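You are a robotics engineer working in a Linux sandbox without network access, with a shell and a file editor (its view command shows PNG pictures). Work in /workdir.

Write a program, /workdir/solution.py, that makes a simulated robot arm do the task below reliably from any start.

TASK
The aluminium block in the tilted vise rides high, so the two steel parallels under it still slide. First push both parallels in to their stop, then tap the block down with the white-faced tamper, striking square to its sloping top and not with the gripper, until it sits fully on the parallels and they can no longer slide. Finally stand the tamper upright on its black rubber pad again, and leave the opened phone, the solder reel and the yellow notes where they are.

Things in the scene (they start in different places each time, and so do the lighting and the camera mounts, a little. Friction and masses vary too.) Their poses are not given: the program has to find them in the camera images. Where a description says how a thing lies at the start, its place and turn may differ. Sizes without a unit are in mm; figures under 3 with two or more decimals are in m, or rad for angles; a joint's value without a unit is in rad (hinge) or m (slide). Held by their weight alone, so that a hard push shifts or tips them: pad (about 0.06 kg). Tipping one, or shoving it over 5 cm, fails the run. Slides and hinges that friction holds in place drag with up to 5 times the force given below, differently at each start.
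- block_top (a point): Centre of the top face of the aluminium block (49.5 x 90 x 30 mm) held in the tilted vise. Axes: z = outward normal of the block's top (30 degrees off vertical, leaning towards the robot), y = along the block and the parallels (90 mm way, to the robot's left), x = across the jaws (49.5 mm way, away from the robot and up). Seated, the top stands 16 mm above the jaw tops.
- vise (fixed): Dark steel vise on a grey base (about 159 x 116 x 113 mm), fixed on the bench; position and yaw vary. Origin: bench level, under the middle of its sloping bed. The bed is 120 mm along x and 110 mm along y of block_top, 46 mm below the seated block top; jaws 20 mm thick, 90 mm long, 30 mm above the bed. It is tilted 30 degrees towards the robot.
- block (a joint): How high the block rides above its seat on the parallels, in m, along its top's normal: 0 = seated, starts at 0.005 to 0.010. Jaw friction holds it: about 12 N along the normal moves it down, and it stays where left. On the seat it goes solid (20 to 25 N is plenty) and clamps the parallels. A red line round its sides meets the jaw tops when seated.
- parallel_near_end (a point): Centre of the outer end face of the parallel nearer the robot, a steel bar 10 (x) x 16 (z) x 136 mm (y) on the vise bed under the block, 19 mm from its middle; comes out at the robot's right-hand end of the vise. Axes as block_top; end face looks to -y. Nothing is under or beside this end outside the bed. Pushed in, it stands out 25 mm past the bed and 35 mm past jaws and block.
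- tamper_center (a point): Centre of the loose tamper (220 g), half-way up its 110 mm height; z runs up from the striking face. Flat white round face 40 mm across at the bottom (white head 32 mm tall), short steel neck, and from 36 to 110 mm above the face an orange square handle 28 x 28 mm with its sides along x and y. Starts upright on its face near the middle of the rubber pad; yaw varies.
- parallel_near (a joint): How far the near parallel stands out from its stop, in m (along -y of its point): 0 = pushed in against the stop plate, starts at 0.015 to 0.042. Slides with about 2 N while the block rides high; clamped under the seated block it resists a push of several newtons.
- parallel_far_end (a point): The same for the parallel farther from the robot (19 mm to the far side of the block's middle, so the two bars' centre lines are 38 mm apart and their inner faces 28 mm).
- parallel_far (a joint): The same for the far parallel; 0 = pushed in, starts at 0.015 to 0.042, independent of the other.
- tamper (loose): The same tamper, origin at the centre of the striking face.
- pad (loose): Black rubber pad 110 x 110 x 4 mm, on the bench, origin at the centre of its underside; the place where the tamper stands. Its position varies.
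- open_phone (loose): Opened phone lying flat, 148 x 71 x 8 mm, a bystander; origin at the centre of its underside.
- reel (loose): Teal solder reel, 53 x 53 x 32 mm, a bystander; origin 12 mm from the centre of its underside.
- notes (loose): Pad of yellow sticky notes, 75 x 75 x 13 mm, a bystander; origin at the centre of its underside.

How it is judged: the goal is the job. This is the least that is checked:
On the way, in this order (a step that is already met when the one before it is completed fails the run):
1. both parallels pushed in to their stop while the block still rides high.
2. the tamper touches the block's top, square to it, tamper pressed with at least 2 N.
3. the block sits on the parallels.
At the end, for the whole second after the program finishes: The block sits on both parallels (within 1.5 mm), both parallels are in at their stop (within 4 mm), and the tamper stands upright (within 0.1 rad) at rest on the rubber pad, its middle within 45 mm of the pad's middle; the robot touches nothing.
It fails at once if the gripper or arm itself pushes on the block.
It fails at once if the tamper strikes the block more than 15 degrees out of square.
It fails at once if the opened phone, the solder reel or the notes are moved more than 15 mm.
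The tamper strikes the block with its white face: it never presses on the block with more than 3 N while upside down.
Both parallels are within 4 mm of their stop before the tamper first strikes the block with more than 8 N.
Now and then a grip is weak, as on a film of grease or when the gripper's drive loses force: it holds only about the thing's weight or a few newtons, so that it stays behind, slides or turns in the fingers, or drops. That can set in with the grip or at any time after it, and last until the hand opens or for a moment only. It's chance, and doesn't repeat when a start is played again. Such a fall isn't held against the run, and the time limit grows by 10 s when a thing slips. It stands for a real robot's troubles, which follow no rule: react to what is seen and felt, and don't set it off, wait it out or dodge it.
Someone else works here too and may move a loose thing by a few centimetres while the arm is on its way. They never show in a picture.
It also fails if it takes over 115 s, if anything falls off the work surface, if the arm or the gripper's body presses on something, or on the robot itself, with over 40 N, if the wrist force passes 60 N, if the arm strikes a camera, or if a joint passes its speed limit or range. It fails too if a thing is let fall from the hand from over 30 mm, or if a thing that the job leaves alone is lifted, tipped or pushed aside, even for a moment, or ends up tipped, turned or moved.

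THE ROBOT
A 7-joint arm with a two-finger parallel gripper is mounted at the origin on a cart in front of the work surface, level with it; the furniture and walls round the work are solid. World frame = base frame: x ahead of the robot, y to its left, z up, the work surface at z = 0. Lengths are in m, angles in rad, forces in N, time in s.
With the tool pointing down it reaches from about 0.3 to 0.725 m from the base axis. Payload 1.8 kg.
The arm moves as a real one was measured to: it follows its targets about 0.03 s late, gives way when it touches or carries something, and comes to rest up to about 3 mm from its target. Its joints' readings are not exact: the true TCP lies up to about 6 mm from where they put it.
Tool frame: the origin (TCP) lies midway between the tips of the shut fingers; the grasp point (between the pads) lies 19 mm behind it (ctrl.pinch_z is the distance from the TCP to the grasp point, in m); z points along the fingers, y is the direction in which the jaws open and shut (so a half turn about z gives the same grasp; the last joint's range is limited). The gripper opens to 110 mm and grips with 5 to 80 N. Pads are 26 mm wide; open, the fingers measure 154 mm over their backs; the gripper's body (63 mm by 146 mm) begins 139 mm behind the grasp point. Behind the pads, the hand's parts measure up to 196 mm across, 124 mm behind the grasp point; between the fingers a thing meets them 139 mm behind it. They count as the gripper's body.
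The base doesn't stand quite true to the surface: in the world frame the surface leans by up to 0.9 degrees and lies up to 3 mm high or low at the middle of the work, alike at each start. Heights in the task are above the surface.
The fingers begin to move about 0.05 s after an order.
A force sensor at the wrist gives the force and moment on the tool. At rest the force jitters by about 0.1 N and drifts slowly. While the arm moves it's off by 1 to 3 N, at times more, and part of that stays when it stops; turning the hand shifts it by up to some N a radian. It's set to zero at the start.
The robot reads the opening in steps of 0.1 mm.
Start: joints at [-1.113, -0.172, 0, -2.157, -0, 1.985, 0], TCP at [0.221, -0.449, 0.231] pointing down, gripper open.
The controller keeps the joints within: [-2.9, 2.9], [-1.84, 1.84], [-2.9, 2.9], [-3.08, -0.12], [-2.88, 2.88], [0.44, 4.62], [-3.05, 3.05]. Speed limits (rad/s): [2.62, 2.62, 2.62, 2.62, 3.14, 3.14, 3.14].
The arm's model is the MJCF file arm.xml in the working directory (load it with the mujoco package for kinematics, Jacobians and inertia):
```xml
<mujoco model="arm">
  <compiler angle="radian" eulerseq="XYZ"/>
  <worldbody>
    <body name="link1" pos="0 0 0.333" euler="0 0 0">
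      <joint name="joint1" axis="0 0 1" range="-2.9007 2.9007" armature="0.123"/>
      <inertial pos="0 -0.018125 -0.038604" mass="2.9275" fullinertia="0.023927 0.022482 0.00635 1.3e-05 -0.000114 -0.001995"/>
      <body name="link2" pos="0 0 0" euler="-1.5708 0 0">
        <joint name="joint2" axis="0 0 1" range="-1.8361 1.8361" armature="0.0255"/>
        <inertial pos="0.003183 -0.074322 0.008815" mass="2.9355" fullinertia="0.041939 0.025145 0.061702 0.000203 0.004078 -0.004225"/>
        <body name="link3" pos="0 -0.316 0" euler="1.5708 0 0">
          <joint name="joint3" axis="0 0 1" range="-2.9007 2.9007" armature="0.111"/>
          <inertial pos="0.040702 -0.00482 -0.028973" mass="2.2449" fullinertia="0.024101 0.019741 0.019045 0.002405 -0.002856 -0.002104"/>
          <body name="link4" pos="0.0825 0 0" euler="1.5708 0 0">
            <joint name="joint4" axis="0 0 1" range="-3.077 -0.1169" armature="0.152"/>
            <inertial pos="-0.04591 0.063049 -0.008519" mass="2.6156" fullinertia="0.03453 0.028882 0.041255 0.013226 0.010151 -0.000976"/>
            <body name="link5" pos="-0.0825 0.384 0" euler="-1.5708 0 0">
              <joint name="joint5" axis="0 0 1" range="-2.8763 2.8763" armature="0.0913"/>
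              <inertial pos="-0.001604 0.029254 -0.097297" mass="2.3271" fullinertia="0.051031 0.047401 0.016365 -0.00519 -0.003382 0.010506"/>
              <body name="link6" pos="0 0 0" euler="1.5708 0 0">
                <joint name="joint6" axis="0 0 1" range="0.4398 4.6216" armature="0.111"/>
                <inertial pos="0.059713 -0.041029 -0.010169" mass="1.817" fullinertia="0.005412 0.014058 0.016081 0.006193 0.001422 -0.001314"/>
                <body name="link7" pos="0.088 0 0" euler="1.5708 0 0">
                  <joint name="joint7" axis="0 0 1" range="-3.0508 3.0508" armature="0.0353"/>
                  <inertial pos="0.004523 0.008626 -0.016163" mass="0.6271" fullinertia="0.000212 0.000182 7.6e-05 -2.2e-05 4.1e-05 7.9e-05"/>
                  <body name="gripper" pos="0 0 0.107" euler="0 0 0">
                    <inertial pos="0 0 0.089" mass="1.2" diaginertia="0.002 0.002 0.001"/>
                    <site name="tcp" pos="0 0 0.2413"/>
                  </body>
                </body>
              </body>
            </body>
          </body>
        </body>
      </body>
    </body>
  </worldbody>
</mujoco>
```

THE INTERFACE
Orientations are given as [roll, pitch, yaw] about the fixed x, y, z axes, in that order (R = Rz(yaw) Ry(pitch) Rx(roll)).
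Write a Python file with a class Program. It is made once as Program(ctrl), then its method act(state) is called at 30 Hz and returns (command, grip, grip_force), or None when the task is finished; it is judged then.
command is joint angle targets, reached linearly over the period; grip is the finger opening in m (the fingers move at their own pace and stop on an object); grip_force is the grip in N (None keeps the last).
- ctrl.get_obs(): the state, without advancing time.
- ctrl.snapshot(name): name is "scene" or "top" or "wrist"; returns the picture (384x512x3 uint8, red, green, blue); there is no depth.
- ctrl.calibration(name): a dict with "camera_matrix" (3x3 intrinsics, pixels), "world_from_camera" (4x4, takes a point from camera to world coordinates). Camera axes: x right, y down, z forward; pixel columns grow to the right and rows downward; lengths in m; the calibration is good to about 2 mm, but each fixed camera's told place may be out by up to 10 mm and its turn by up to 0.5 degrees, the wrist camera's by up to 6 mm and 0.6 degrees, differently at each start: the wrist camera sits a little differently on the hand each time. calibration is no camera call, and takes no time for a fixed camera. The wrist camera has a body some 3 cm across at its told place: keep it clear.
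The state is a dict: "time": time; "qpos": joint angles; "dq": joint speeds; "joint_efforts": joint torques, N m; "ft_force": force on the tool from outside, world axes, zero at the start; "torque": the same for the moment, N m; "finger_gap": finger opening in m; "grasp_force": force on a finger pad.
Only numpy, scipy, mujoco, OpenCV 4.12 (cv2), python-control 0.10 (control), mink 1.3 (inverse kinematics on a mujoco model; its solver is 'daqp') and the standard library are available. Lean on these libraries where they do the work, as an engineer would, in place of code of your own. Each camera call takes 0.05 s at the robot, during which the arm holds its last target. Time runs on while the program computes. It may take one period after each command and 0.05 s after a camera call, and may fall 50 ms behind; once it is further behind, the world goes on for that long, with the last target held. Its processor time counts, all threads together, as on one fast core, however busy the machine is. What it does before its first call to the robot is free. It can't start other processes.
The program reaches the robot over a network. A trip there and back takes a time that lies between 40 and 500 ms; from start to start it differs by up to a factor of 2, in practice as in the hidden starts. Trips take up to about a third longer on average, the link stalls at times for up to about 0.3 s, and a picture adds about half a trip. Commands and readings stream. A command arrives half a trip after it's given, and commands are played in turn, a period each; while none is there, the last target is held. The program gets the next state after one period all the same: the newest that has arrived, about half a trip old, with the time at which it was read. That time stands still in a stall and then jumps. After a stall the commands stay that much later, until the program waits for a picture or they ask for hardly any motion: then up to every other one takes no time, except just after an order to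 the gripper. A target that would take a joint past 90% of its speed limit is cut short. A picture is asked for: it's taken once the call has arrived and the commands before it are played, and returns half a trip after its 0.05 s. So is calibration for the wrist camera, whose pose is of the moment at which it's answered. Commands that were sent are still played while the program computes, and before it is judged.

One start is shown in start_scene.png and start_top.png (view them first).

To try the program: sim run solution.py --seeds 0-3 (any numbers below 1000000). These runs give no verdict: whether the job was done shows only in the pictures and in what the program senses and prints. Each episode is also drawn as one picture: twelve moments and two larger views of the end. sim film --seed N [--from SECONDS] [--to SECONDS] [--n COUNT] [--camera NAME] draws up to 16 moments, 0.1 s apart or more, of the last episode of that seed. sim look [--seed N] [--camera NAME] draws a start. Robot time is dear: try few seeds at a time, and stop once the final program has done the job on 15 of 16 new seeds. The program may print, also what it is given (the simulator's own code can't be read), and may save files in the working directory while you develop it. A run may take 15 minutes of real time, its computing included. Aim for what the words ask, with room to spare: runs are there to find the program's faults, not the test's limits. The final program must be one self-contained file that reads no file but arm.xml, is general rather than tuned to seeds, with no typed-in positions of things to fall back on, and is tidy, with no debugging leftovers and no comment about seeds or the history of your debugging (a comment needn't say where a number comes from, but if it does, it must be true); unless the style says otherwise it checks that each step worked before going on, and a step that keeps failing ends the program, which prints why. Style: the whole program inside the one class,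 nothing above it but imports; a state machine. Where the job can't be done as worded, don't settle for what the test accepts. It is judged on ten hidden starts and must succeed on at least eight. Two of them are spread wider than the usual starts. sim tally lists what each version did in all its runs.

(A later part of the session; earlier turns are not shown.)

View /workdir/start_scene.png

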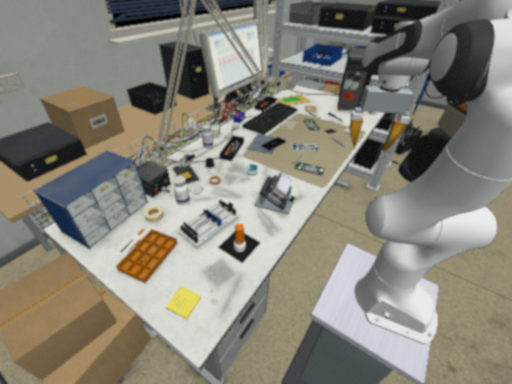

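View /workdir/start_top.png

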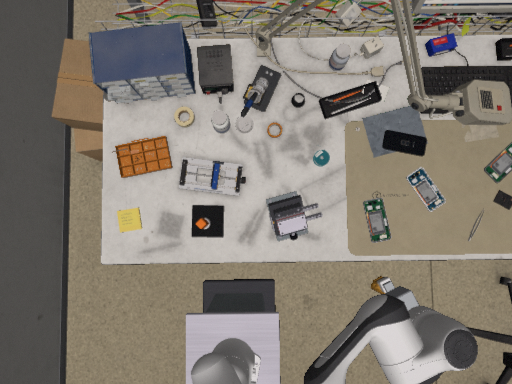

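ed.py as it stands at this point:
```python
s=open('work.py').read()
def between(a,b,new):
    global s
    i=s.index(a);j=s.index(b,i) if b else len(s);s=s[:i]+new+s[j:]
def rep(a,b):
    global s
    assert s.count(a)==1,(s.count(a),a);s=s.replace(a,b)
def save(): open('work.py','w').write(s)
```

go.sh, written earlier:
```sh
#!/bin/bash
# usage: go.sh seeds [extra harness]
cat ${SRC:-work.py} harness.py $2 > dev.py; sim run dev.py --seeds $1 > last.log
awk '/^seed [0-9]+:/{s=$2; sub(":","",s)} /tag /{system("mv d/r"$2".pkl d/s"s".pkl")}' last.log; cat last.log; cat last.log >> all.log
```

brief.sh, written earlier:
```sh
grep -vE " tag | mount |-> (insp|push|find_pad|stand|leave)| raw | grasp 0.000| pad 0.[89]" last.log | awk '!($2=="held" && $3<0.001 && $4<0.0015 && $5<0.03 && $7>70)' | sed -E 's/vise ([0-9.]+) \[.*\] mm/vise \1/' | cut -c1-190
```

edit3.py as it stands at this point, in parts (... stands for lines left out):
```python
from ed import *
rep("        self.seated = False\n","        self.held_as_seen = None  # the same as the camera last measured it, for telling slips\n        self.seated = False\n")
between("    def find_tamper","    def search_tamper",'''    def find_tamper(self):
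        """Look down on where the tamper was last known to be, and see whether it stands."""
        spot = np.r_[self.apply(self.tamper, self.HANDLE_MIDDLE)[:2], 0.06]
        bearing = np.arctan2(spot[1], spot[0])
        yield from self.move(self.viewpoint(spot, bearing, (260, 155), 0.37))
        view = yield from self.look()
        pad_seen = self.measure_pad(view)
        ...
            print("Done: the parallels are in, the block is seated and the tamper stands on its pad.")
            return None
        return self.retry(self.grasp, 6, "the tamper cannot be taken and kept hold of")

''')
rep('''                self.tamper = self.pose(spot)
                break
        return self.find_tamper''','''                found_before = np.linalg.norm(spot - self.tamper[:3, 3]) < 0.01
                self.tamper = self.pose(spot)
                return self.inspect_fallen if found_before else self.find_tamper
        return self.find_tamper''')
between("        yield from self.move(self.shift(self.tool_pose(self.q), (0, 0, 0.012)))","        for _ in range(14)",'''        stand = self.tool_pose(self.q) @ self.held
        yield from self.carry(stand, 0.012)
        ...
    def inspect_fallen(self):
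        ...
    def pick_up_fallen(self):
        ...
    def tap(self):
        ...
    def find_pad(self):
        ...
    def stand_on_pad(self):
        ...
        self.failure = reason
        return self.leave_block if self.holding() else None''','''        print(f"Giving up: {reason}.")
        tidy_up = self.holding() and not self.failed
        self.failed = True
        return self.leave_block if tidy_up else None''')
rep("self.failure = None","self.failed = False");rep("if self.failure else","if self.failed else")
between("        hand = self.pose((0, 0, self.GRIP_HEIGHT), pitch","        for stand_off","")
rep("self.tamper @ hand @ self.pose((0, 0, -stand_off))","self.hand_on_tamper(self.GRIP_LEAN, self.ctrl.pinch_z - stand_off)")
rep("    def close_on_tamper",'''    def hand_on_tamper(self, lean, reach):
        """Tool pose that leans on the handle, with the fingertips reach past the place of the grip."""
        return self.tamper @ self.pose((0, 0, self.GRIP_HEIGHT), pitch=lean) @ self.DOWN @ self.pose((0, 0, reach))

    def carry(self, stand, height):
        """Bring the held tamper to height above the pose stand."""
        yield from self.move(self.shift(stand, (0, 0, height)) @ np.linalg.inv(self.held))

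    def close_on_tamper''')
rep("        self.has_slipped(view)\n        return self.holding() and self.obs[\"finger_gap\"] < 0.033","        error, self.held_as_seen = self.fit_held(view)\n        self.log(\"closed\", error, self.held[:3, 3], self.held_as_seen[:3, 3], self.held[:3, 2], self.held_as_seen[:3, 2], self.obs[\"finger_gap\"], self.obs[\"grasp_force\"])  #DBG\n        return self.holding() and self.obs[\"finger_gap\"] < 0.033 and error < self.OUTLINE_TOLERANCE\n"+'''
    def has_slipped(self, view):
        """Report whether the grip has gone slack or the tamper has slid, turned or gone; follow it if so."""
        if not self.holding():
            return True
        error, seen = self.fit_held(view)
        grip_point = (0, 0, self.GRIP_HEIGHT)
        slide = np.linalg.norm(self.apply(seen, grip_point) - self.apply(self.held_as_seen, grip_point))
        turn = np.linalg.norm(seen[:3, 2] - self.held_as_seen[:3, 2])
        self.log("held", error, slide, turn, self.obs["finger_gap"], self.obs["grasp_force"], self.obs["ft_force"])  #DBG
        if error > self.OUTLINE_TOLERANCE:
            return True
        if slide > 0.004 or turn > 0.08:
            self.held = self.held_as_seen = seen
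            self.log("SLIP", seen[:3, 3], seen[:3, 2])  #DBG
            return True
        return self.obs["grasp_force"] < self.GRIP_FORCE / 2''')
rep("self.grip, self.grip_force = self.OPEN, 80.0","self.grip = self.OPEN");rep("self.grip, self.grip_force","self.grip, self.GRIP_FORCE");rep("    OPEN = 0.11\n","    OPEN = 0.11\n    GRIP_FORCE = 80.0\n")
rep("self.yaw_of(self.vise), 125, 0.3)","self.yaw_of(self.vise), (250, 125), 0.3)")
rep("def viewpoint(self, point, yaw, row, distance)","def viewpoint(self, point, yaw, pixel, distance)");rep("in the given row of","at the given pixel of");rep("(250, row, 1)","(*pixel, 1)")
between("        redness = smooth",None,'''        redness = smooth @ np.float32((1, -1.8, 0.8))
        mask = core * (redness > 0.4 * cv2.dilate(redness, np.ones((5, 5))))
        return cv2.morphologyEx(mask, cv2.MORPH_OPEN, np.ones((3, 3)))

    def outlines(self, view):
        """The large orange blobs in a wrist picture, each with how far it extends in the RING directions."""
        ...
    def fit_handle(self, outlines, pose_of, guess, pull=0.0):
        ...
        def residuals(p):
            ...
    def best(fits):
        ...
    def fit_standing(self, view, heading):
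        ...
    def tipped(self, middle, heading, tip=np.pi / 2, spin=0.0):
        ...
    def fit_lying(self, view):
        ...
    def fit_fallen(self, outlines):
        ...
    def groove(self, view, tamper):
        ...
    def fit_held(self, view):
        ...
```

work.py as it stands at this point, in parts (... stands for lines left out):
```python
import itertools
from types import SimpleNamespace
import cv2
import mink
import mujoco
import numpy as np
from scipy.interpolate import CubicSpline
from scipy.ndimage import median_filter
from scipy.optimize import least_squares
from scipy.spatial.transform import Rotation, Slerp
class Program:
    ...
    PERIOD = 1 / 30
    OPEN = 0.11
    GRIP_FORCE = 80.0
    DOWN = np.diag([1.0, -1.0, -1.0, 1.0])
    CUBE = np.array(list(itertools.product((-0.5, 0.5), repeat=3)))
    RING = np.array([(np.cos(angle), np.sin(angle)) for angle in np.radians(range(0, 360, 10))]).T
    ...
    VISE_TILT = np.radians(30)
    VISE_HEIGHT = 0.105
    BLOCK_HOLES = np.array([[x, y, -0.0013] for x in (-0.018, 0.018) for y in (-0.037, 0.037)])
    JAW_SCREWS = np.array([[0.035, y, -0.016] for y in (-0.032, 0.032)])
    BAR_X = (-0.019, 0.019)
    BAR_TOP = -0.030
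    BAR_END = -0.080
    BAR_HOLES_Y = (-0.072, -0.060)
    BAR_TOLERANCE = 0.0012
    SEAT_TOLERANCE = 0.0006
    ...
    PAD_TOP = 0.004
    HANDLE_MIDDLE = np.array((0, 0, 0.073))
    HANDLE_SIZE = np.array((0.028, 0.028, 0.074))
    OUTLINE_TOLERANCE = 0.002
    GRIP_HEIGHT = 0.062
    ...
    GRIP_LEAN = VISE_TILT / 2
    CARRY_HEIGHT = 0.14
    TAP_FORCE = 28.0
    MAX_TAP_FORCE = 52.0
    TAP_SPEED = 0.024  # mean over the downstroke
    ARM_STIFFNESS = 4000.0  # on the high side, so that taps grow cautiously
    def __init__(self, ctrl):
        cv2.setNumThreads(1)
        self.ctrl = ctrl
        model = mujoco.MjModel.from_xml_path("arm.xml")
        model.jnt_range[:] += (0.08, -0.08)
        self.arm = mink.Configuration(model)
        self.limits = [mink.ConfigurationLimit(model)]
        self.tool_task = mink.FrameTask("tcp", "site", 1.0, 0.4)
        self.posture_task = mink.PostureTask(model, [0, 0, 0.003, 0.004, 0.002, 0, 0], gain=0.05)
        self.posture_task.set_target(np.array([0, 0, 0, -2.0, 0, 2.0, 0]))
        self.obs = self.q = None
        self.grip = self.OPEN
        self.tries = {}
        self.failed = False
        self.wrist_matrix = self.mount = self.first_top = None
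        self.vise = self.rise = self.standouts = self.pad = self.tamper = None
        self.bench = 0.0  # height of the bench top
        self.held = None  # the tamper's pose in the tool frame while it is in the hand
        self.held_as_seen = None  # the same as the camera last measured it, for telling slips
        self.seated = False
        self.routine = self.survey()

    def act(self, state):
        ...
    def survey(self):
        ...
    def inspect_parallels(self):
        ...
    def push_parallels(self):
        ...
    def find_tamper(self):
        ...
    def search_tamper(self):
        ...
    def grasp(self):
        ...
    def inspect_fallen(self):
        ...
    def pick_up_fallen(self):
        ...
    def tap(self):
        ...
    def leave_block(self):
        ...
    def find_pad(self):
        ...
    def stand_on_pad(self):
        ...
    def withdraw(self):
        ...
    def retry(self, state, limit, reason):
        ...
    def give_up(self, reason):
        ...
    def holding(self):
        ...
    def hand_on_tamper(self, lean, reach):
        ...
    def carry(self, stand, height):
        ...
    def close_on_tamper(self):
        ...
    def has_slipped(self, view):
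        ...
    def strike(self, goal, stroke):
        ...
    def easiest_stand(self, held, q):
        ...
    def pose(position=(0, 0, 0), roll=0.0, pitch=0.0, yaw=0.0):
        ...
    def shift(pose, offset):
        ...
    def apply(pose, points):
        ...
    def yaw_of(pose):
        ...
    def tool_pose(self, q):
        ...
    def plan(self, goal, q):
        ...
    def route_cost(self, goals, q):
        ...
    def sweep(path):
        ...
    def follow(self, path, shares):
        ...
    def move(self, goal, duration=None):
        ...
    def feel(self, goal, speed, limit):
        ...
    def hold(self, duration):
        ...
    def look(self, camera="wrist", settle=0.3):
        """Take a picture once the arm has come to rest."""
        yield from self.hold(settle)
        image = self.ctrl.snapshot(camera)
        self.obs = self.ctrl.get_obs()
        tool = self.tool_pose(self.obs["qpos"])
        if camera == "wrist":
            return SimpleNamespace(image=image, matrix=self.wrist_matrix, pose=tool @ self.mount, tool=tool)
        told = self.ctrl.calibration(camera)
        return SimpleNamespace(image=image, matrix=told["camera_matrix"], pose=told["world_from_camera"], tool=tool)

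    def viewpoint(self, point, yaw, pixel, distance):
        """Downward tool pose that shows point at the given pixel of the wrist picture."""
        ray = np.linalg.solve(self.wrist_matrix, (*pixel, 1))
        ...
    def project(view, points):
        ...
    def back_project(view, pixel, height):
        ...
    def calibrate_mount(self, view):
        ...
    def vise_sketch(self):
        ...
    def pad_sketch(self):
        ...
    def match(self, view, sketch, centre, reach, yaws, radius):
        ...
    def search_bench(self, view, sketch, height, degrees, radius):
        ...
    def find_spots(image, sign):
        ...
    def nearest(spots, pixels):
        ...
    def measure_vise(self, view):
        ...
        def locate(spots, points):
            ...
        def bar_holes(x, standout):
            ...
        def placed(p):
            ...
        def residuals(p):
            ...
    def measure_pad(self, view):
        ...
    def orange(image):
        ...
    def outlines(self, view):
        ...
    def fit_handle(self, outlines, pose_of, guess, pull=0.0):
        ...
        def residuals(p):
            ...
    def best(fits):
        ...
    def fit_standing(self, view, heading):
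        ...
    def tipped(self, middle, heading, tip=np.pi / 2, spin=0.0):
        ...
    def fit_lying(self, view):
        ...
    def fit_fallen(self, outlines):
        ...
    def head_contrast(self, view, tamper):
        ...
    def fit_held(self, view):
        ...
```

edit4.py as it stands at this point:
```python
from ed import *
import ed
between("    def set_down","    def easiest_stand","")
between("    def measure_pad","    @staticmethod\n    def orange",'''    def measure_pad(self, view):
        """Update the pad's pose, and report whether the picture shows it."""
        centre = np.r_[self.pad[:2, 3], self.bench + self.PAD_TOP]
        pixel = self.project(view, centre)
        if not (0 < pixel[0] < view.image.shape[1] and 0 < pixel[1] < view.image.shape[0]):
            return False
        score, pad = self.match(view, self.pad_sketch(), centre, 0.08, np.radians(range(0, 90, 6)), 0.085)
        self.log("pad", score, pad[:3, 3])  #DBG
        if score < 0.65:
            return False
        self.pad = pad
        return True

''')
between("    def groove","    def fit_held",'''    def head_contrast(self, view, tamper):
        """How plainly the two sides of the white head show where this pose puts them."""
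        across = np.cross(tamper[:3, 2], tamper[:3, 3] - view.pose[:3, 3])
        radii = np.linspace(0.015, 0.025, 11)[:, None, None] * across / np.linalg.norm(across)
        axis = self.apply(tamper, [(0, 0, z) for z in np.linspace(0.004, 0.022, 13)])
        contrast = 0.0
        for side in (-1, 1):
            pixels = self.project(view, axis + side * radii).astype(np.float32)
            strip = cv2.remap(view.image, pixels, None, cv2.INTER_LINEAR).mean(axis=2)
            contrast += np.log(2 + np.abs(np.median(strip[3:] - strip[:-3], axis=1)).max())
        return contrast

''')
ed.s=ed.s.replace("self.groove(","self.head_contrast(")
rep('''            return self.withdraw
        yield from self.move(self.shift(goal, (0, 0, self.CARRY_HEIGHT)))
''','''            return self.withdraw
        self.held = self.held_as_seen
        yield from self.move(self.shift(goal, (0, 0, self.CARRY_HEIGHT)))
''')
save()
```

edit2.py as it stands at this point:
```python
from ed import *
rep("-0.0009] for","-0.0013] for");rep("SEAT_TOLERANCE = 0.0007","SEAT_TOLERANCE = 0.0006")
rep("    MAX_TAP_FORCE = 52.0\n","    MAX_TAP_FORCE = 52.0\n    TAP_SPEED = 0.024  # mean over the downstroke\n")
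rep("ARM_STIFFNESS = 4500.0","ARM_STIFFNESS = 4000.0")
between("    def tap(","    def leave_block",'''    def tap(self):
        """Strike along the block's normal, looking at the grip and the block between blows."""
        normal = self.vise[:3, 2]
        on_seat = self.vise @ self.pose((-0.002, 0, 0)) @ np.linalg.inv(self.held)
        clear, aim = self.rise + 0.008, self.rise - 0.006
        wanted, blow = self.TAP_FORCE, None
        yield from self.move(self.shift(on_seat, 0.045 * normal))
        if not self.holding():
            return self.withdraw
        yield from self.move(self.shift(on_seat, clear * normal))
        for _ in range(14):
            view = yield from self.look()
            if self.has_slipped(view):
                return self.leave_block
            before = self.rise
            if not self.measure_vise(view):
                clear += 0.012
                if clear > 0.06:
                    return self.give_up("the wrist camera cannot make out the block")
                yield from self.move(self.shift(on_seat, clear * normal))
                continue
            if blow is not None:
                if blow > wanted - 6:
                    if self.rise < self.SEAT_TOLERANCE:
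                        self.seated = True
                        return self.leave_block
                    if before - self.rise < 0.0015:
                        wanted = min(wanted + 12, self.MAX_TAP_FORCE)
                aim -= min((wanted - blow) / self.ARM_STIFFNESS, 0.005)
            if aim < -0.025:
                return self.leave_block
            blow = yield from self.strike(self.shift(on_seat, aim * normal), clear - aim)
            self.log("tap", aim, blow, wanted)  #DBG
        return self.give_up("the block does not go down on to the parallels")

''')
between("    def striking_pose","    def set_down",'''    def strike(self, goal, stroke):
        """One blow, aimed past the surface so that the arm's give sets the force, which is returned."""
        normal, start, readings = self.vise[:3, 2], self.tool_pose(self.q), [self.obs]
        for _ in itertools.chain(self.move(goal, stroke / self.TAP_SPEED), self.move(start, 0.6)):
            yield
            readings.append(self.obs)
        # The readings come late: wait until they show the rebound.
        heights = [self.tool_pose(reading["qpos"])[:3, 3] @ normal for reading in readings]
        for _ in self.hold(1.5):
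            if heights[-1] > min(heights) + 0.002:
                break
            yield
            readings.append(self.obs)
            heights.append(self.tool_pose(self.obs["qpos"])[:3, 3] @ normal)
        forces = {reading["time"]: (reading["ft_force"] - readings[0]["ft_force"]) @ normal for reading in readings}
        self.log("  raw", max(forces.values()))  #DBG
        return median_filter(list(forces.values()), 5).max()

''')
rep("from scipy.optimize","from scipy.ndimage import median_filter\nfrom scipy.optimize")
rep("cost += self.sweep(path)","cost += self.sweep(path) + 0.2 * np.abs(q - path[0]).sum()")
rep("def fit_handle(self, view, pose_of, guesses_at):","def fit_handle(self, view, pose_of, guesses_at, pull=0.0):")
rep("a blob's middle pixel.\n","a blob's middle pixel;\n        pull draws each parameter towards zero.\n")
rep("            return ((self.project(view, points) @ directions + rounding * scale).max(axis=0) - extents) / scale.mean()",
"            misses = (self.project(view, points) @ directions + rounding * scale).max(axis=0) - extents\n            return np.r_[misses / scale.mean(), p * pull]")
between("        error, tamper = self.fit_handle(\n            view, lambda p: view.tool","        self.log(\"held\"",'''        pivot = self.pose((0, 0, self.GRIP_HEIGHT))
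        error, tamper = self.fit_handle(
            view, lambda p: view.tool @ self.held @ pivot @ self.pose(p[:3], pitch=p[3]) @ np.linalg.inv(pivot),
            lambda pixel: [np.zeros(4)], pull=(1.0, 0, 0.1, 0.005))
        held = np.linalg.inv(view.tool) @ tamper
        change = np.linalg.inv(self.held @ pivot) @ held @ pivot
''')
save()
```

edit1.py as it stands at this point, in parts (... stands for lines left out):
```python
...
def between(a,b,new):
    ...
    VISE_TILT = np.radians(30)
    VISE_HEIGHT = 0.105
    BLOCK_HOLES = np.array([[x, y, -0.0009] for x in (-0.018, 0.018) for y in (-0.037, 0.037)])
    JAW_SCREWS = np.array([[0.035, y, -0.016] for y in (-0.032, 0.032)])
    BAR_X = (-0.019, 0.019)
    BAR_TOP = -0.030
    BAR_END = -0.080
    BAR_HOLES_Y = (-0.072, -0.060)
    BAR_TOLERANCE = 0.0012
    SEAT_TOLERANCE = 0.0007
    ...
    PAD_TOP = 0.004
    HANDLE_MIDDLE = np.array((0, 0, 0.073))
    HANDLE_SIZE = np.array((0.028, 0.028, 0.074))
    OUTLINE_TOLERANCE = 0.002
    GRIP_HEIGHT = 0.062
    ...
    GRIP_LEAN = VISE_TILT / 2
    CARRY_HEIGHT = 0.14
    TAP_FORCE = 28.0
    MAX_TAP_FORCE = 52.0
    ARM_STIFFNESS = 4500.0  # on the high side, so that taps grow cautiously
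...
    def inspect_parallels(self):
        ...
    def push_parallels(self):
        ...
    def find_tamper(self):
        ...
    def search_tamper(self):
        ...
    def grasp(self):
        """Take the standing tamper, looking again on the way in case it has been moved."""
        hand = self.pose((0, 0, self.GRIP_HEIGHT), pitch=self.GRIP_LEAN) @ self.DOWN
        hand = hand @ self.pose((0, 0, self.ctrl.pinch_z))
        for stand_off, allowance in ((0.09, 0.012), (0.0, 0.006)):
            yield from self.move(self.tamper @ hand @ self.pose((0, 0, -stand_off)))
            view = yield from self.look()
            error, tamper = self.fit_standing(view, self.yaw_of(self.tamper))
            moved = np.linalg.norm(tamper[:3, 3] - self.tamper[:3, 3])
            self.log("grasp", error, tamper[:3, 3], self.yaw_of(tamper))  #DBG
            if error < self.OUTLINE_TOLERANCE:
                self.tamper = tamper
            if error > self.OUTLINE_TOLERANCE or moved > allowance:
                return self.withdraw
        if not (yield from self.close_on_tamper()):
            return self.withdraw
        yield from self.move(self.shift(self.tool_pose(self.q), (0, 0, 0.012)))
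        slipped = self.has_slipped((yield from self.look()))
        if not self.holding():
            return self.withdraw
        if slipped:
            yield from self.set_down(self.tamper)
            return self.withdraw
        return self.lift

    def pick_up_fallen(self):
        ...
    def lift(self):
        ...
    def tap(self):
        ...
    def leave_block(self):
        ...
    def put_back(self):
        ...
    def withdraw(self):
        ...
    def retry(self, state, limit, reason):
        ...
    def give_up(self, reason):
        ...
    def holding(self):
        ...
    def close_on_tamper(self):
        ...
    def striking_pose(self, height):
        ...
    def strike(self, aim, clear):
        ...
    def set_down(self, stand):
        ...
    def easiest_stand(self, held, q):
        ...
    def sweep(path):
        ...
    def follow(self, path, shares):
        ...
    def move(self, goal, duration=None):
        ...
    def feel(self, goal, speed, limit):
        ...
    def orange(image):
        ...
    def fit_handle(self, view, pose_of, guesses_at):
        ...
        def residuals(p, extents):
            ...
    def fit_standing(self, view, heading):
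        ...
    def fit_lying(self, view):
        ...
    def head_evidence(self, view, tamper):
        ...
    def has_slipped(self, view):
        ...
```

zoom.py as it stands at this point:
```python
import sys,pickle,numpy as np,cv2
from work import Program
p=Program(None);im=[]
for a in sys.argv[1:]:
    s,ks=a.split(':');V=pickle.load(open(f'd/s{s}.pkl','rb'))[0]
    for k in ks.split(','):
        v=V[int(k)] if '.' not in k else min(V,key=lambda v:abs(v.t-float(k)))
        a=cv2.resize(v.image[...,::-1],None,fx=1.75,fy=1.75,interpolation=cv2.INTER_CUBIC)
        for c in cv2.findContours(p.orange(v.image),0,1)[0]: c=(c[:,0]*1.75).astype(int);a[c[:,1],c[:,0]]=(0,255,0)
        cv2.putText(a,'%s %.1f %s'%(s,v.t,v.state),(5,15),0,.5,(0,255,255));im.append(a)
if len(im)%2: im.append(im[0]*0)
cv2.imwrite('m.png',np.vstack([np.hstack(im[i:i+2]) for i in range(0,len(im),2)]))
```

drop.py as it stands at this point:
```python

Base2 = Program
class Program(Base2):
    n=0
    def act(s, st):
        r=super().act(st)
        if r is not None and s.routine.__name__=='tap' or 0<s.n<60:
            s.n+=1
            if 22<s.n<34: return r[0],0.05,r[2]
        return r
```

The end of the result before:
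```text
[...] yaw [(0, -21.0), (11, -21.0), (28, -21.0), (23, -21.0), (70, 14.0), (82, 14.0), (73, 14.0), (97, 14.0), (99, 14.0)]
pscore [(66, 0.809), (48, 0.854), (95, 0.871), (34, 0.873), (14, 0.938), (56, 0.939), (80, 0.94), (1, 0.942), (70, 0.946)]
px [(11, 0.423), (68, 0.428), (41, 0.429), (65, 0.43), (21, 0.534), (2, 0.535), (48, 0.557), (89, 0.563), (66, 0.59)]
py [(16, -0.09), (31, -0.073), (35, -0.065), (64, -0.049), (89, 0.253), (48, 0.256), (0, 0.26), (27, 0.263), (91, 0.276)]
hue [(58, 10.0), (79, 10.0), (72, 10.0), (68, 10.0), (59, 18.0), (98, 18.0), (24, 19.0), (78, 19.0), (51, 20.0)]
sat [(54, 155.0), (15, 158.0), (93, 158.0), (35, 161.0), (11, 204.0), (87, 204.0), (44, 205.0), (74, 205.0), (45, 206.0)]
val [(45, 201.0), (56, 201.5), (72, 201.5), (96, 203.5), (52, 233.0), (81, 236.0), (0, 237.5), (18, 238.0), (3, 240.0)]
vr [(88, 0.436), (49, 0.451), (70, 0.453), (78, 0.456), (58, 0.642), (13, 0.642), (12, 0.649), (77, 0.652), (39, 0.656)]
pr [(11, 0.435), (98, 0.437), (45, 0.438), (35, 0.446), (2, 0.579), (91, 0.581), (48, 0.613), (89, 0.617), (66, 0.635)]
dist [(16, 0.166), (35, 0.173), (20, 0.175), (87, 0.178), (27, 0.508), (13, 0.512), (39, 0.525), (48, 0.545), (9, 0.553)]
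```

```bash
cd /workdir; cat > edit5.py <<'E'
from ed import *
import ed
rep('< self.GRIP_FORCE / 2','< 0.8 * self.GRIP_FORCE')
rep('"site", 1.0, 0.4)','"site", 1.0, 0.4, lm_damping=1.0)')
between("    @staticmethod\n    def orange","    def fit_handle",'''    @staticmethod
    def orange(image, fingers=()):
        """Mask of the handle's colour.

        It is redder than the fingers' except on a brightly lit face, so that paler shade only
        counts outside the fingers' polygons.
        """
        smooth = cv2.GaussianBlur(image, (0, 0), 1.2)
        hsv = cv2.cvtColor(smooth, cv2.COLOR_RGB2HSV)
        deep = cv2.inRange(hsv, (4, 105, 35), (14, 255, 255))
        deep = cv2.dilate(cv2.erode(deep, np.ones((3, 3))), np.ones((7, 7)))
        redness = smooth @ np.float32((1, -1.8, 0.8))
        deep[redness < 0.4 * cv2.dilate(redness, np.ones((5, 5)))] = 0
        pale = cv2.inRange(hsv, (12, 135, 125), (21, 255, 255))
        for polygon in fingers:
            cv2.fillConvexPoly(pale, polygon, 0)
        return cv2.morphologyEx(deep | pale, cv2.MORPH_OPEN, np.ones((3, 3)))

    def finger_polygons(self, view):
        """Where the wedge-shaped fingers lie in a wrist picture, with a margin."""
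        wedge = np.array([(x, view.gap / 2 + y, z) for x in (-0.016, 0.016) for y, z in (
            (-0.001, 0.002), (0.006, 0.002), (0.026, -0.04), (0.05, -0.1), (0.05, -0.16), (-0.001, -0.16))])
        return [cv2.convexHull(self.project(view, self.apply(view.tool, wedge * (1, side, 1))).astype(np.int32))
                for side in (-1, 1)]

    def outlines(self, view):
        """The large orange blobs in a wrist picture, each with how far it extends in the RING directions."""
        mask = self.orange(view.image, self.finger_polygons(view))
        mask = cv2.morphologyEx(mask, cv2.MORPH_CLOSE, np.ones((9, 9)))
        return [SimpleNamespace(view=view, middle=np.array(cv2.minAreaRect(contour)[0]),
                                extents=(contour[:, 0] @ self.RING).max(axis=0) + 0.3)
                for contour in cv2.findContours(mask, cv2.RETR_EXTERNAL, cv2.CHAIN_APPROX_SIMPLE)[0]
                if cv2.contourArea(contour) > 700]

''')
between('''        tool = self.tool_pose(self.obs["qpos"])
        if camera''',"    def viewpoint",'''        tool = self.tool_pose(self.obs["qpos"])
        if camera == "wrist":
            matrix, pose = self.wrist_matrix, tool @ self.mount
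        else:
            told = self.ctrl.calibration(camera)
            matrix, pose = told["camera_matrix"], told["world_from_camera"]
        return SimpleNamespace(image=image, matrix=matrix, pose=pose, tool=tool, gap=self.obs["finger_gap"])

''')
rep('''        for stand_off, allowance in''','''        lean = self.reachable_lean()
        if lean is None:
            return self.give_up("the tamper stands out of reach")
        for stand_off, allowance in''')
rep("self.hand_on_tamper(self.GRIP_LEAN, self.ctrl.pinch_z - stand_off)","self.hand_on_tamper(lean, self.ctrl.pinch_z - stand_off)")
rep("    def carry(",'''    def reachable_lean(self):
        """The hand's lean on the standing tamper, reduced if the elbow would have to stretch out."""
        for lean in np.linspace(self.GRIP_LEAN, -self.GRIP_LEAN / 3, 5):
            goal = self.hand_on_tamper(lean, self.ctrl.pinch_z)
            cost, q = self.route_cost([goal, self.shift(goal, (0, 0, self.CARRY_HEIGHT))], self.q)
            self.log("  lean", lean, cost, q)  #DBG
            if np.isfinite(cost) and q[3] < -0.8:
                return lean
        return None

    def carry(''')
save()
E
python edit5.py; sed -i 's/p.orange(v.image)/p.orange(v.image,p.finger_polygons(v) if hasattr(v,"gap") and v.pose[2,3]<1 else ())/' zoom.py show.py
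cat > t6.py <<'E'
from work import *
import pickle,sys
np.set_printoptions(precision=1, suppress=True, linewidth=200)
Program.log=lambda s,*a:0
p=Program(None)
for s in sys.argv[1:]:
  V,tr,marks,vise=pickle.load(open(f'd/s{s}.pkl','rb'));p.bench=vise[2,3]-.105;a=[];b=[]
  for v in V:
    v.gap=[x[0]['finger_gap'] for x in tr+[({'time':999,'finger_gap':.11},)] if x[0]['time']>=v.t][0]
    if v.held is not None: p.held=v.held;a.append(p.fit_held(v)[0])
    elif v.state in('find_tamper','grasp') and v.gap>.05: b.append(p.fit_standing(v,0)[0])
  print(s,np.array(b)*1e3,np.array(a)*1e3)
E
python t6.py 2 3 4 5 6 7 8 9 10 11 dropB; ./go.sh 51,66,88,54 >/dev/null; bash brief.sh
```

```text
2 [0.4 0.4 0.3 0.3] [0.5 0.6 0.6 0.6 0.5 0.5 0.6 0.5]
3 [0.4 0.4 0.4 0.4] [0.7 0.7 0.7 0.7 0.7 0.7 0.7 0.7 0.7 0.7]
4 [0.7 0.5 0.4 0.5] [0.6 0.6 0.6 0.6 0.6 0.6 0.6 0.6 0.6 0.5]
5 [0.6 0.3 0.3 0.7] [0.6 0.7 0.7 0.7 0.7 0.7 0.7 0.7 0.6 0.6]
6 [0.7 0.3 0.4 0.8 0.4 0.4 0.7] [0.8 1.  1.1 1.  1.1 1.1 1.1 1.  1.1 1.1 1.1]
7 [0.6 0.4 0.3 0.5] [0.3 0.3 0.4 0.3 0.4 0.4 0.3 0.4 0.3]
8 [0.5 0.6 0.3 0.6] [0.3 0.3 0.3 0.4 0.3 0.3 0.3 0.4 0.4 0.4]
9 [0.9 0.5 0.5 0.8] [0.8 0.7 0.7 0.7 0.7 0.8 0.7 0.8 0.8 0.7]
10 [0.7 0.3 0.2 0.6] [0.2 0.3 0.2 0.2 0.2 0.2 0.3 0.3 0.3 0.3]
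11 [0.5 0.4 0.3 0.6] [0.5 0.6 0.5 0.5 0.5 0.5 0.5 0.5 0.5]
dropB [0.3 0.5 0.3 8.9 0.4 0.6 0.3 0.4 0.6 0.3 0.3] [0.3 5.  0.4 0.4 0.3 0.3 0.3 0.3 0.3 0.2 0.3 0.3 0.3 0.3 0.3 0.3 0.3 0.3]
seed 51: ran (54.87 s, 0.67 s of it while the program computed)
  peaks (forces smoothed over 0.04 s; joint_speed as a share of its limit): {'wrist_N': 24.36, 'joint_speed': 0.4}
  printed:
    1.1 0.87 [ 0.5139 -0.2668  0.105 ] 0.9264 [0.4393 0.079  0.004 ]
    3.6 vise 0.83 [ 5.8232 17.6288 24.7029] res 0.18
    17.0 vise 0.83 [ 5.8139  0.0516 -0.033 ] res 0.16
    17.0 -> find_tamper
    19.6 find 0.0007 [0.4329 0.0587 0.0085] -0.5824 0.0064 [ 0.37   -0.024  -0.1054]
    19.6 -> grasp
    19.6   lean 0.2618 1.5939 [-0.1962 -0.1322  0.2188 -2.1917  0.1819  1.8401  0.5319]
    24.5 closed 0.0005 [0.0153 0.     0.0405] [0.016  0.0006 0.0414] [-0.2596  0.     -0.9657] [-0.2794 -0.     -0.9602] 0.0258 79.8027
    27.2 -> tap
    31.4 vise 0.73 [ 5.6022 -0.199  -0.2051] res 0.16
    32.7 tap -0.0002 7.65 28.0
    33.6 vise 0.73 [ 4.1239 -0.1818 -0.2069] res 0.13
    35.1 tap -0.0052 11.2239 28.0
    35.9 vise 0.73 [ 0.1676 -0.181  -0.2867] res 0.14
    37.6 tap -0.0094 21.3321 28.0
    38.3 vise 0.74 [ 0.1172 -0.0818 -0.1519] res 0.13
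    40.3 tap -0.011 25.933 28.0
    41.0 vise 0.74 [ 0.1909 -0.1046 -0.1203] res 0.13
    49.8 felt [0.4437 0.072  0.0084] 0.0045
    50.1 -> withdraw
    51.6 -> find_tamper
    53.3 find 0.0008 [0.4446 0.0707 0.0085] 0.0336 0.0061 [ 0.3462  0.0589 -0.1161]
    Done: the parallels are in, the block is seated and the tamper stands on its pad.
    53.3 -> None
seed 66: ran (61.7 s, 0.52 s of it while the program computed)
  peaks (forces smoothed over 0.04 s; joint_speed as a share of its limit): {'wrist_N': 23.84, 'joint_speed': 0.43}
  printed:
    1.2 0.8628 [ 0.5709 -0.1867  0.105 ] 0.8536 [0.5592 0.2524 0.004 ]
    3.9 vise 0.88 [ 8.7114 32.9558 40.1535] res 0.17
    18.4 vise 0.86 [8.7701 0.1773 0.0648] res 0.18
    18.4 -> find_tamper
    21.2 find 0.0006 [0.5684 0.2591 0.0081] 0.4566 0.0044 [0.6516 0.2113 0.2529]
    21.2 -> grasp
    21.2   lean 0.2618 1.3849 [ 0.2687  0.5458  0.2274 -1.2747 -0.1114  1.5456  0.0347]
    26.4 closed 0.0003 [0.0159 0.     0.0404] [0.0177 0.0003 0.0399] [-0.2602  0.     -0.9655] [-0.2885 -0.     -0.9575] 0.0258 79.6675
    29.1 -> tap
    34.8 vise 0.71 [ 8.4763 -0.1933 -0.29  ] res 0.20
    36.2 tap 0.0028 5.9501 28.0
    36.9 vise 0.71 [ 7.3339 -0.3107 -0.2751] res 0.18
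    38.5 tap -0.0022 11.1701 28.0
    39.4 vise 0.71 [ 4.2368 -0.1611 -0.216 ] res 0.18
    41.1 tap -0.0064 10.9011 28.0
    42.0 vise 0.70 [-0.0241 -0.2167 -0.343 ] res 0.13
    43.9 tap -0.0107 21.717 28.0
    44.7 vise 0.71 [ 0.0076 -0.1486 -0.2453] res 0.17
    46.8 tap -0.0123 25.6314 28.0
    47.6 vise 0.71 [ 0.0567 -0.1262 -0.1799] res 0.16
    56.6 felt [0.573  0.2537 0.0079] 0.0041
    56.9 -> withdraw
    58.4 -> find_tamper
    60.1 find 0.0006 [0.5735 0.2546 0.0081] 1.0808 0.0043 [0.6111 0.3491 0.2607]
    Done: the parallels are in, the block is seated and the tamper stands on its pad.
    60.1 -> None
seed 88: ran (51.45 s, 0.66 s of it while the program computed)
  peaks (forces smoothed over 0.04 s; joint_speed as a share of its limit): {'wrist_N': 23.22, 'joint_speed': 0.41}
  printed:
    1.0 0.7493 [ 0.4257 -0.1398  0.105 ] 0.9071 [0.4693 0.1084 0.004 ]
    3.4 vise 0.70 [ 6.9793 20.0832 37.6225] res 0.31
    17.3 vise 0.76 [6.8679 0.2458 0.0956] res 0.26
    17.3 -> find_tamper
    19.8 find 0.0005 [0.4749 0.1122 0.0087] -0.2536 0.0072 [ 0.3783  0.0997 -0.1309]
    19.8 -> grasp
    19.8   lean 0.2618 1.463 [-0.1181  0.0517  0.2881 -1.976   0.0944  1.7854  0.3937]
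    24.6 closed 0.0005 [0.0164 0.     0.0404] [0.0167 0.0006 0.0413] [-0.2598  0.     -0.9657] [-0.2719  0.     -0.9623] 0.026 79.2431
    27.2 -> tap
    31.2 vise 0.69 [ 6.335  -0.2704 -0.2044] res 0.23
    32.7 tap 0.0009 9.8921 28.0
    33.4 vise 0.68 [ 4.2723 -0.2374 -0.2758] res 0.22
    34.9 tap -0.0037 11.4459 28.0
    35.6 vise 0.66 [-0.1456 -0.0889 -0.2882] res 0.22
    37.3 tap -0.0078 24.4832 28.0
    38.1 vise 0.66 [-0.1501 -0.1507 -0.2573] res 0.20
    46.5 felt [0.4581 0.1001 0.0086] 0.0047
    46.7 -> withdraw
    48.2 -> find_tamper
    49.9 find 0.0005 [0.4579 0.098  0.0087] -0.0115 0.0063 [ 0.3584  0.0815 -0.1228]
    Done: the parallels are in, the block is seated and the tamper stands on its pad.
    49.9 -> None
seed 54: ran (53.48 s, 0.68 s of it while the program computed)
  peaks (forces smoothed over 0.04 s; joint_speed as a share of its limit): {'wrist_N': 20.94, 'joint_speed': 0.46}
  printed:
    0.9 0.7156 [ 0.407 -0.305  0.105] 0.9314 [0.4718 0.0178 0.004 ]
    3.0 vise 0.67 [10.5241 22.9119 31.7661] res 0.15
    16.7 vise 0.69 [10.4257  0.166   0.0605] res 0.13
    16.7 -> find_tamper
    19.3 find 0.0006 [0.4811 0.0288 0.0086] -0.0867 0.0068 [ 0.3859  0.0282 -0.1289]
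    19.3 -> grasp
    19.3   lean 0.2618 1.4167 [-0.2666  0.0575  0.3115 -1.9658  0.0171  1.761   0.128 ]
    24.2 closed 0.0003 [0.0156 0.     0.0404] [0.0163 0.0003 0.041 ] [-0.2602  0.     -0.9655] [-0.2781 -0.     -0.9606] 0.0259 79.608
    26.8 -> tap
    30.9 vise 0.70 [10.0018 -0.1444 -0.2659] res 0.19
    32.3 tap 0.0044 9.3832 28.0
    33.0 vise 0.70 [ 8.0008 -0.0979 -0.1897] res 0.19
    34.5 tap -0.0002 11.1725 28.0
    35.2 vise 0.70 [ 3.2554 -0.1561 -0.2671] res 0.16
    36.9 tap -0.0044 13.3037 28.0
    37.6 vise 0.70 [ 0.106  -0.1521 -0.2197] res 0.13
    39.4 tap -0.0081 23.1518 28.0
    40.2 vise 0.70 [ 0.0167 -0.0997 -0.2504] res 0.18
    48.6 felt [0.4704 0.0207 0.0085] 0.0046
    48.8 -> withdraw
    50.3 -> find_tamper
    52.0 find 0.0007 [0.4713 0.0195 0.0086] -0.0059 0.0063 [ 0.3722  0.0088 -0.1181]
    Done: the parallels are in, the block is seated and the tamper stands on its pad.
    52.0 -> None
seed 51 drawn, picture: /workdir/pics/film_22_51.png
seed 54 drawn, picture: /workdir/pics/film_22_54.png
seed 66 drawn, picture: /workdir/pics/film_22_66.png
seed 88 drawn, picture: /workdir/pics/film_22_88.png
4 run
```

```bash
cd /workdir; python - <<'E'
from ed import *
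rep("if cv2.contourArea(contour) > 700]","if cv2.contourArea(contour) > 700 and contour.min() > 0 and contour[:, 0, 0].max() < mask.shape[1] - 1]")
rep("The large orange blobs in a wrist picture, each with how far it extends in the RING directions.","The large, whole orange blobs in a wrist picture, with their extents in the RING directions.")
save()
E
mk(){ cat > $1 <<E

Base2 = Program
class Program(Base2):
    n=0
    def act(s, st):
        r=super().act(st)
        if r is not None and (($2) or s.n):
            s.n+=1
            $3
        return r
E
}
mk fA.py "s.routine.__name__=='tap'" "s.done=getattr(s,'done',0) or r[1]>.05; st['grasp_force']=80
            if s.n>100 and not s.done: return r[0],r[1],5"
cat >> fA.py <<'E'
    def has_slipped(s,v):
        s.obs=dict(s.obs,grasp_force=80); return super().has_slipped(v)
E
mk fB.py "s.routine.__name__=='tap' and s.rise<0.005" "if s.n<12: return r[0],0.04,r[2]"
mk fC.py "s.routine.__name__=='find_pad'" "if 25<s.n<37: return r[0],0.04,r[2]"
mk fD.py "s.holding() and s.tamper[2,3]>.03" "if s.n<12: return r[0],0.04,r[2]"
for a in 12:A 13:B 14:C 15:D; do ./go.sh ${a%:*} f${a#*:}.py >/dev/null; bash brief.sh | awk '$1+0>26 || $1+0==0'; done
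```

```text
seed 12: ran (81.95 s, 0.92 s of it while the program computed)
  peaks (forces smoothed over 0.04 s; joint_speed as a share of its limit): {'wrist_N': 20.66, 'joint_speed': 0.36}
  printed:
    27.5 -> tap
    31.7 vise 0.70 [ 8.5403 -0.2813 -0.3435] res 0.10
    33.1 tap 0.0027 8.1915 28.0
    33.9 vise 0.69 [ 7.5539 -0.2826 -0.3762] res 0.16
    35.3 tap -0.0022 11.0503 28.0
    36.1 held 0.0005 0.0065 0.0428 0.0278 80 [-0.1436  0.0216 -2.4331]
    36.1 SLIP [0.0113 0.0002 0.0366] [-0.2412  0.     -0.9705]
    39.4 held 0.0004 0.0016 0.0263 0.0278 80 [-0.0943 -0.1083 -2.4234]
    41.4 held 0.0004 0.0016 0.0242 0.0278 80 [-0.0861  0.0437 -2.2976]
    43.1 held 0.0004 0.0017 0.0205 0.0278 80 [-0.0474 -0.1618 -2.4007]
    44.2 felt [0.4926 0.1281 0.011 ] 0.0039
    44.4 -> withdraw
    46.0 -> find_tamper
    47.7 find 0.0006 [0.4944 0.1274 0.0079] 0.5177 0.0069 [ 0.3984  0.1003 -0.1202]
    47.7 -> grasp
    47.7   lean 0.2618 1.2214 [ 0.2088  0.1363  0.084  -1.8634 -0.07    1.7432 -0.2034]
    52.5 closed 0.0007 [0.0168 0.     0.04  ] [0.0179 0.0011 0.0415] [-0.2605  0.     -0.9655] [-0.2845  0.     -0.9587] 0.0252 79.9195
    55.1 -> tap
    59.2 vise 0.71 [ 4.3758 -0.2723 -0.362 ] res 0.07
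    60.5 tap 0.0016 0.7981 28.0
    61.2 vise 0.71 [ 3.77   -0.2327 -0.3141] res 0.10
    62.6 tap -0.0034 10.7276 28.0
    63.3 vise 0.71 [ 2.7099 -0.3301 -0.3743] res 0.12
    65.0 tap -0.0078 15.3069 28.0
    65.7 vise 0.70 [ 0.2303 -0.3135 -0.3293] res 0.10
    67.5 tap -0.0109 22.828 28.0
    68.3 vise 0.70 [ 0.2082 -0.2269 -0.3483] res 0.11
    77.0 felt [0.4927 0.1283 0.0079] 0.0039
    77.2 -> withdraw
    78.7 -> find_tamper
    80.4 find 0.0006 [0.4941 0.1266 0.0079] 0.0093 0.0065 [ 0.3967  0.1067 -0.1216]
    Done: the parallels are in, the block is seated and the tamper stands on its pad.
    80.4 -> None
seed 12 drawn, picture: /workdir/pics/film_23_12.png
seed 13: ran (66.28 s, 0.37 s of it while the program computed)
  peaks (forces smoothed over 0.04 s; joint_speed as a share of its limit): {'wrist_N': 16.53, 'joint_speed': 0.32}
  printed:
    27.9 closed 0.0007 [0.0158 0.     0.041 ] [0.0188 0.001  0.0418] [-0.2596  0.     -0.9657] [-0.3084  0.     -0.9513] 0.0259 79.5857
    30.7 -> tap
    35.4 vise 0.69 [ 5.5112 -0.022  -0.0706] res 0.14
    36.9 tap -0.0002 5.3213 28.0
    37.8 vise 0.68 [ 4.4814 -0.01   -0.1259] res 0.15
    39.3 tap -0.0052 2.7844 28.0
    41.1 -> withdraw
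    41.5 -> find_tamper
    43.3 find inf [0. 0. 0.] -0.0 inf [0. 0. 0.]
    43.3 -> search_tamper
    45.9 -> find_tamper
    48.7 find inf [0. 0. 0.] -0.0 inf [0. 0. 0.]
    48.7 -> search_tamper
    51.2 -> find_tamper
    54.0 find inf [0. 0. 0.] -0.0 inf [0. 0. 0.]
    54.0 -> search_tamper
    56.5 -> find_tamper
    59.4 find inf [0. 0. 0.] -0.0 inf [0. 0. 0.]
    59.4 -> search_tamper
    62.0 -> find_tamper
    64.8 find inf [0. 0. 0.] -0.0 inf [0. 0. 0.]
    Giving up: the tamper cannot be found.
    64.8 -> None
seed 13 drawn, picture: /workdir/pics/film_24_13.png
seed 14: ran (75.88 s, 0.99 s of it while the program computed)
  peaks (forces smoothed over 0.04 s; joint_speed as a share of its limit): {'wrist_N': 21.08, 'joint_speed': 0.47}
  printed:
    26.6 closed 0.0008 [0.0165 0.     0.0408] [0.0179 0.0012 0.0409] [-0.2605  0.     -0.9655] [-0.2777 -0.     -0.9607] 0.0258 79.989
    29.4 -> tap
    33.9 vise 0.66 [ 5.8143 -0.3709 -0.4151] res 0.21
    35.4 tap 0.0001 5.516 28.0
    36.3 vise 0.66 [ 4.6346 -0.3156 -0.3612] res 0.19
    37.9 tap -0.0049 11.076 28.0
    38.8 vise 0.66 [ 1.8756 -0.43   -0.4145] res 0.16
    40.6 tap -0.0092 16.7624 28.0
    41.6 vise 0.66 [-0.0075 -0.4319 -0.4614] res 0.21
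    43.5 tap -0.012 23.4248 28.0
    44.4 held 0.0008 0.0015 0.01 0.0258 79.9927 [ 0.1089  0.0546 -2.7023]
    44.4 vise 0.66 [ 0.0064 -0.3813 -0.4621] res 0.18
    48.1 -> withdraw
    48.5 -> find_tamper
    50.3 find 0.0088 [0.4053 0.1551 0.0082] 0.4199 0.0015 [0.429  0.0952 0.0396]
    54.6 fallen 0.0005 [0.3987 0.1655 0.0278] [(array([-0.3937,  0.9192,  0.0026]), np.float64(14.449563229438628)), (array([ 0.3937, -0.9192, -0.0026]), np.float64(6.305463927877139))]
    54.6 -> pick_up_fallen
    54.6   option 45.0 0 5.4682 11.4914
    54.6   option 45.0 3.1416 1.8992 7.2305
    54.6   option 60.0 0 4.0721 10.6214
    54.6   option 60.0 3.1416 1.9311 8.004
    54.6   option 75.0 0 3.4412 inf
    54.6   option 75.0 3.1416 2.1296 9.0299
    61.0 closed 0.0009 [-0.0437  0.      0.0352] [-0.0373  0.0009  0.0307] [ 0.7077  0.     -0.7065] [ 0.684   0.     -0.7295] 0.0278 79.967
    65.6 held 0.001 0.0033 0.0099 0.0278 79.9608 [-0.1091 -0.1678 -2.6412]
    67.5 held 0.001 0.0029 0.0049 0.0278 79.96 [ 0.0168 -0.0723 -2.6075]
    68.4 felt [0.4351 0.1782 0.0129] 0.0042
    68.6 -> withdraw
    70.1 -> find_tamper
    74.3 find 0.0009 [0.4363 0.1769 0.0082] 0.2865 0.0065 [ 0.3421  0.1494 -0.1135]
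    Done: the parallels are in, the block is seated and the tamper stands on its pad.
    74.3 -> None
seed 14 drawn, picture: /workdir/pics/film_25_14.png
seed 15: ran (98.92 s, 1.34 s of it while the program computed)
  peaks (forces smoothed over 0.04 s; joint_speed as a share of its limit): {'wrist_N': 20.66, 'joint_speed': 0.54}
  printed:
    26.5 held 0.0002 0.0106 0.0179 0.0275 10.8618 [-0.3855  0.5601 -0.39  ]
    26.5 SLIP [0.0199 0.0002 0.0502] [-0.2563 -0.     -0.9666]
    27.0 -> withdraw
    28.5 -> find_tamper
    30.2 find 0.0008 [0.4385 0.0319 0.0086] 0.3717 0.0064 [ 0.3402  0.0117 -0.1136]
    30.2 -> grasp
    30.2   lean 0.2618 1.3305 [-0.0455 -0.0789  0.16   -2.1269 -0.0553  1.7954 -0.2402]
    35.1 closed 0.0003 [0.0174 0.     0.0399] [0.0185 0.0001 0.0395] [-0.2604  0.     -0.9655] [-0.2754  0.     -0.9613] 0.0252 79.992
    38.0 -> tap
    40.2 -> withdraw
    40.6 -> find_tamper
    43.0 find 0.0067 [ 0.4957 -0.0486  0.0086] 0.5785 0.0006 [ 0.5373 -0.1302  0.0069]
    46.6 fallen 0.0004 [ 0.4969 -0.062   0.0237] [(array([-0.5261,  0.85  ,  0.0288]), np.float64(6.346285922397403)), (array([ 0.5261, -0.85  , -0.0288]), np.float64(14.326720108021133))]
    46.6 -> pick_up_fallen
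    46.6   option 45.0 0 4.5714 10.1446
    46.6   option 45.0 3.1416 2.0954 7.6608
    46.6   option 60.0 0 4.1279 10.3373
    46.6   option 60.0 3.1416 1.7564 7.9485
    46.6   option 75.0 0 3.6718 inf
    46.6   option 75.0 3.1416 1.7737 8.9195
    52.7 closed 0.0007 [-0.0438  0.      0.035 ] [-0.0502  0.0008  0.0288] [ 0.707   0.     -0.7072] [ 0.7945 -0.     -0.6073] 0.0242 79.963
    58.1 held 0.0003 0.0011 0.0333 0.0242 79.9635 [ 0.2921 -0.3609 -2.0919]
    59.8 held 0.0003 0.0013 0.0334 0.0242 79.9635 [ 0.3536 -0.2367 -2.1918]
    61.2 felt [0.4285 0.0384 0.0085] 0.0046
    61.5 -> withdraw
    63.0 -> find_tamper
    67.5 find 0.0007 [0.4263 0.0303 0.0086] -0.5279 0.0068 [ 0.3606 -0.041  -0.1167]
    67.5 -> grasp
    67.5   lean 0.2618 1.4256 [ 0.2321 -0.1465 -0.2417 -2.2045  0.0985  1.8334  0.4882]
    72.4 closed 0.0002 [0.0165 0.     0.0409] [0.0172 0.0003 0.0405] [-0.2587  0.     -0.966 ] [-0.2671 -0.     -0.9637] 0.0277 5.6671
    73.8 held 0.0002 0.0024 0.0004 0.0252 79.9956 [-0.0564 -0.0345 -2.1543]
    75.0 -> tap
    77.4 held 0.0003 0.0023 0.002 0.0252 79.9956 [-0.2429  0.0551 -2.1063]
    79.0 vise 0.74 [ 6.928  -0.1227 -0.2268] res 0.15
    80.4 tap 0.0012 10.5205 28.0
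    81.1 held 0.0007 0.0019 0.0307 0.0252 79.9955 [-0.0079  0.0731 -2.1733]
    81.1 vise 0.72 [ 4.1699 -0.1624 -0.2879] res 0.14
    82.6 tap -0.0032 13.7446 28.0
    83.3 held 0.0003 0.0023 0.0003 0.0252 79.9955 [-0.2101  0.0904 -2.2831]
    83.3 vise 0.72 [ 0.0589 -0.2433 -0.3406] res 0.13
    85.0 tap -0.0067 22.1388 28.0
    85.7 vise 0.72 [ 0.0116 -0.1809 -0.2327] res 0.15
    89.0 held 0.0003 0.002 0.0125 0.0252 79.9955 [-0.0833 -0.0625 -2.2148]
    92.6 held 0.0003 0.0015 0.0031 0.0252 79.9956 [-0.2102  0.1015 -2.0707]
    93.9 felt [0.4286 0.0355 0.0105] 0.0046
    94.1 -> withdraw
    95.6 -> find_tamper
    97.4 find 0.0007 [0.4277 0.0335 0.0086] -0.0002 0.0064 [ 0.3284  0.0182 -0.1153]
    Done: the parallels are in, the block is seated and the tamper stands on its pad.
    97.4 -> None
seed 15 drawn, picture: /workdir/pics/film_26_15.png
```

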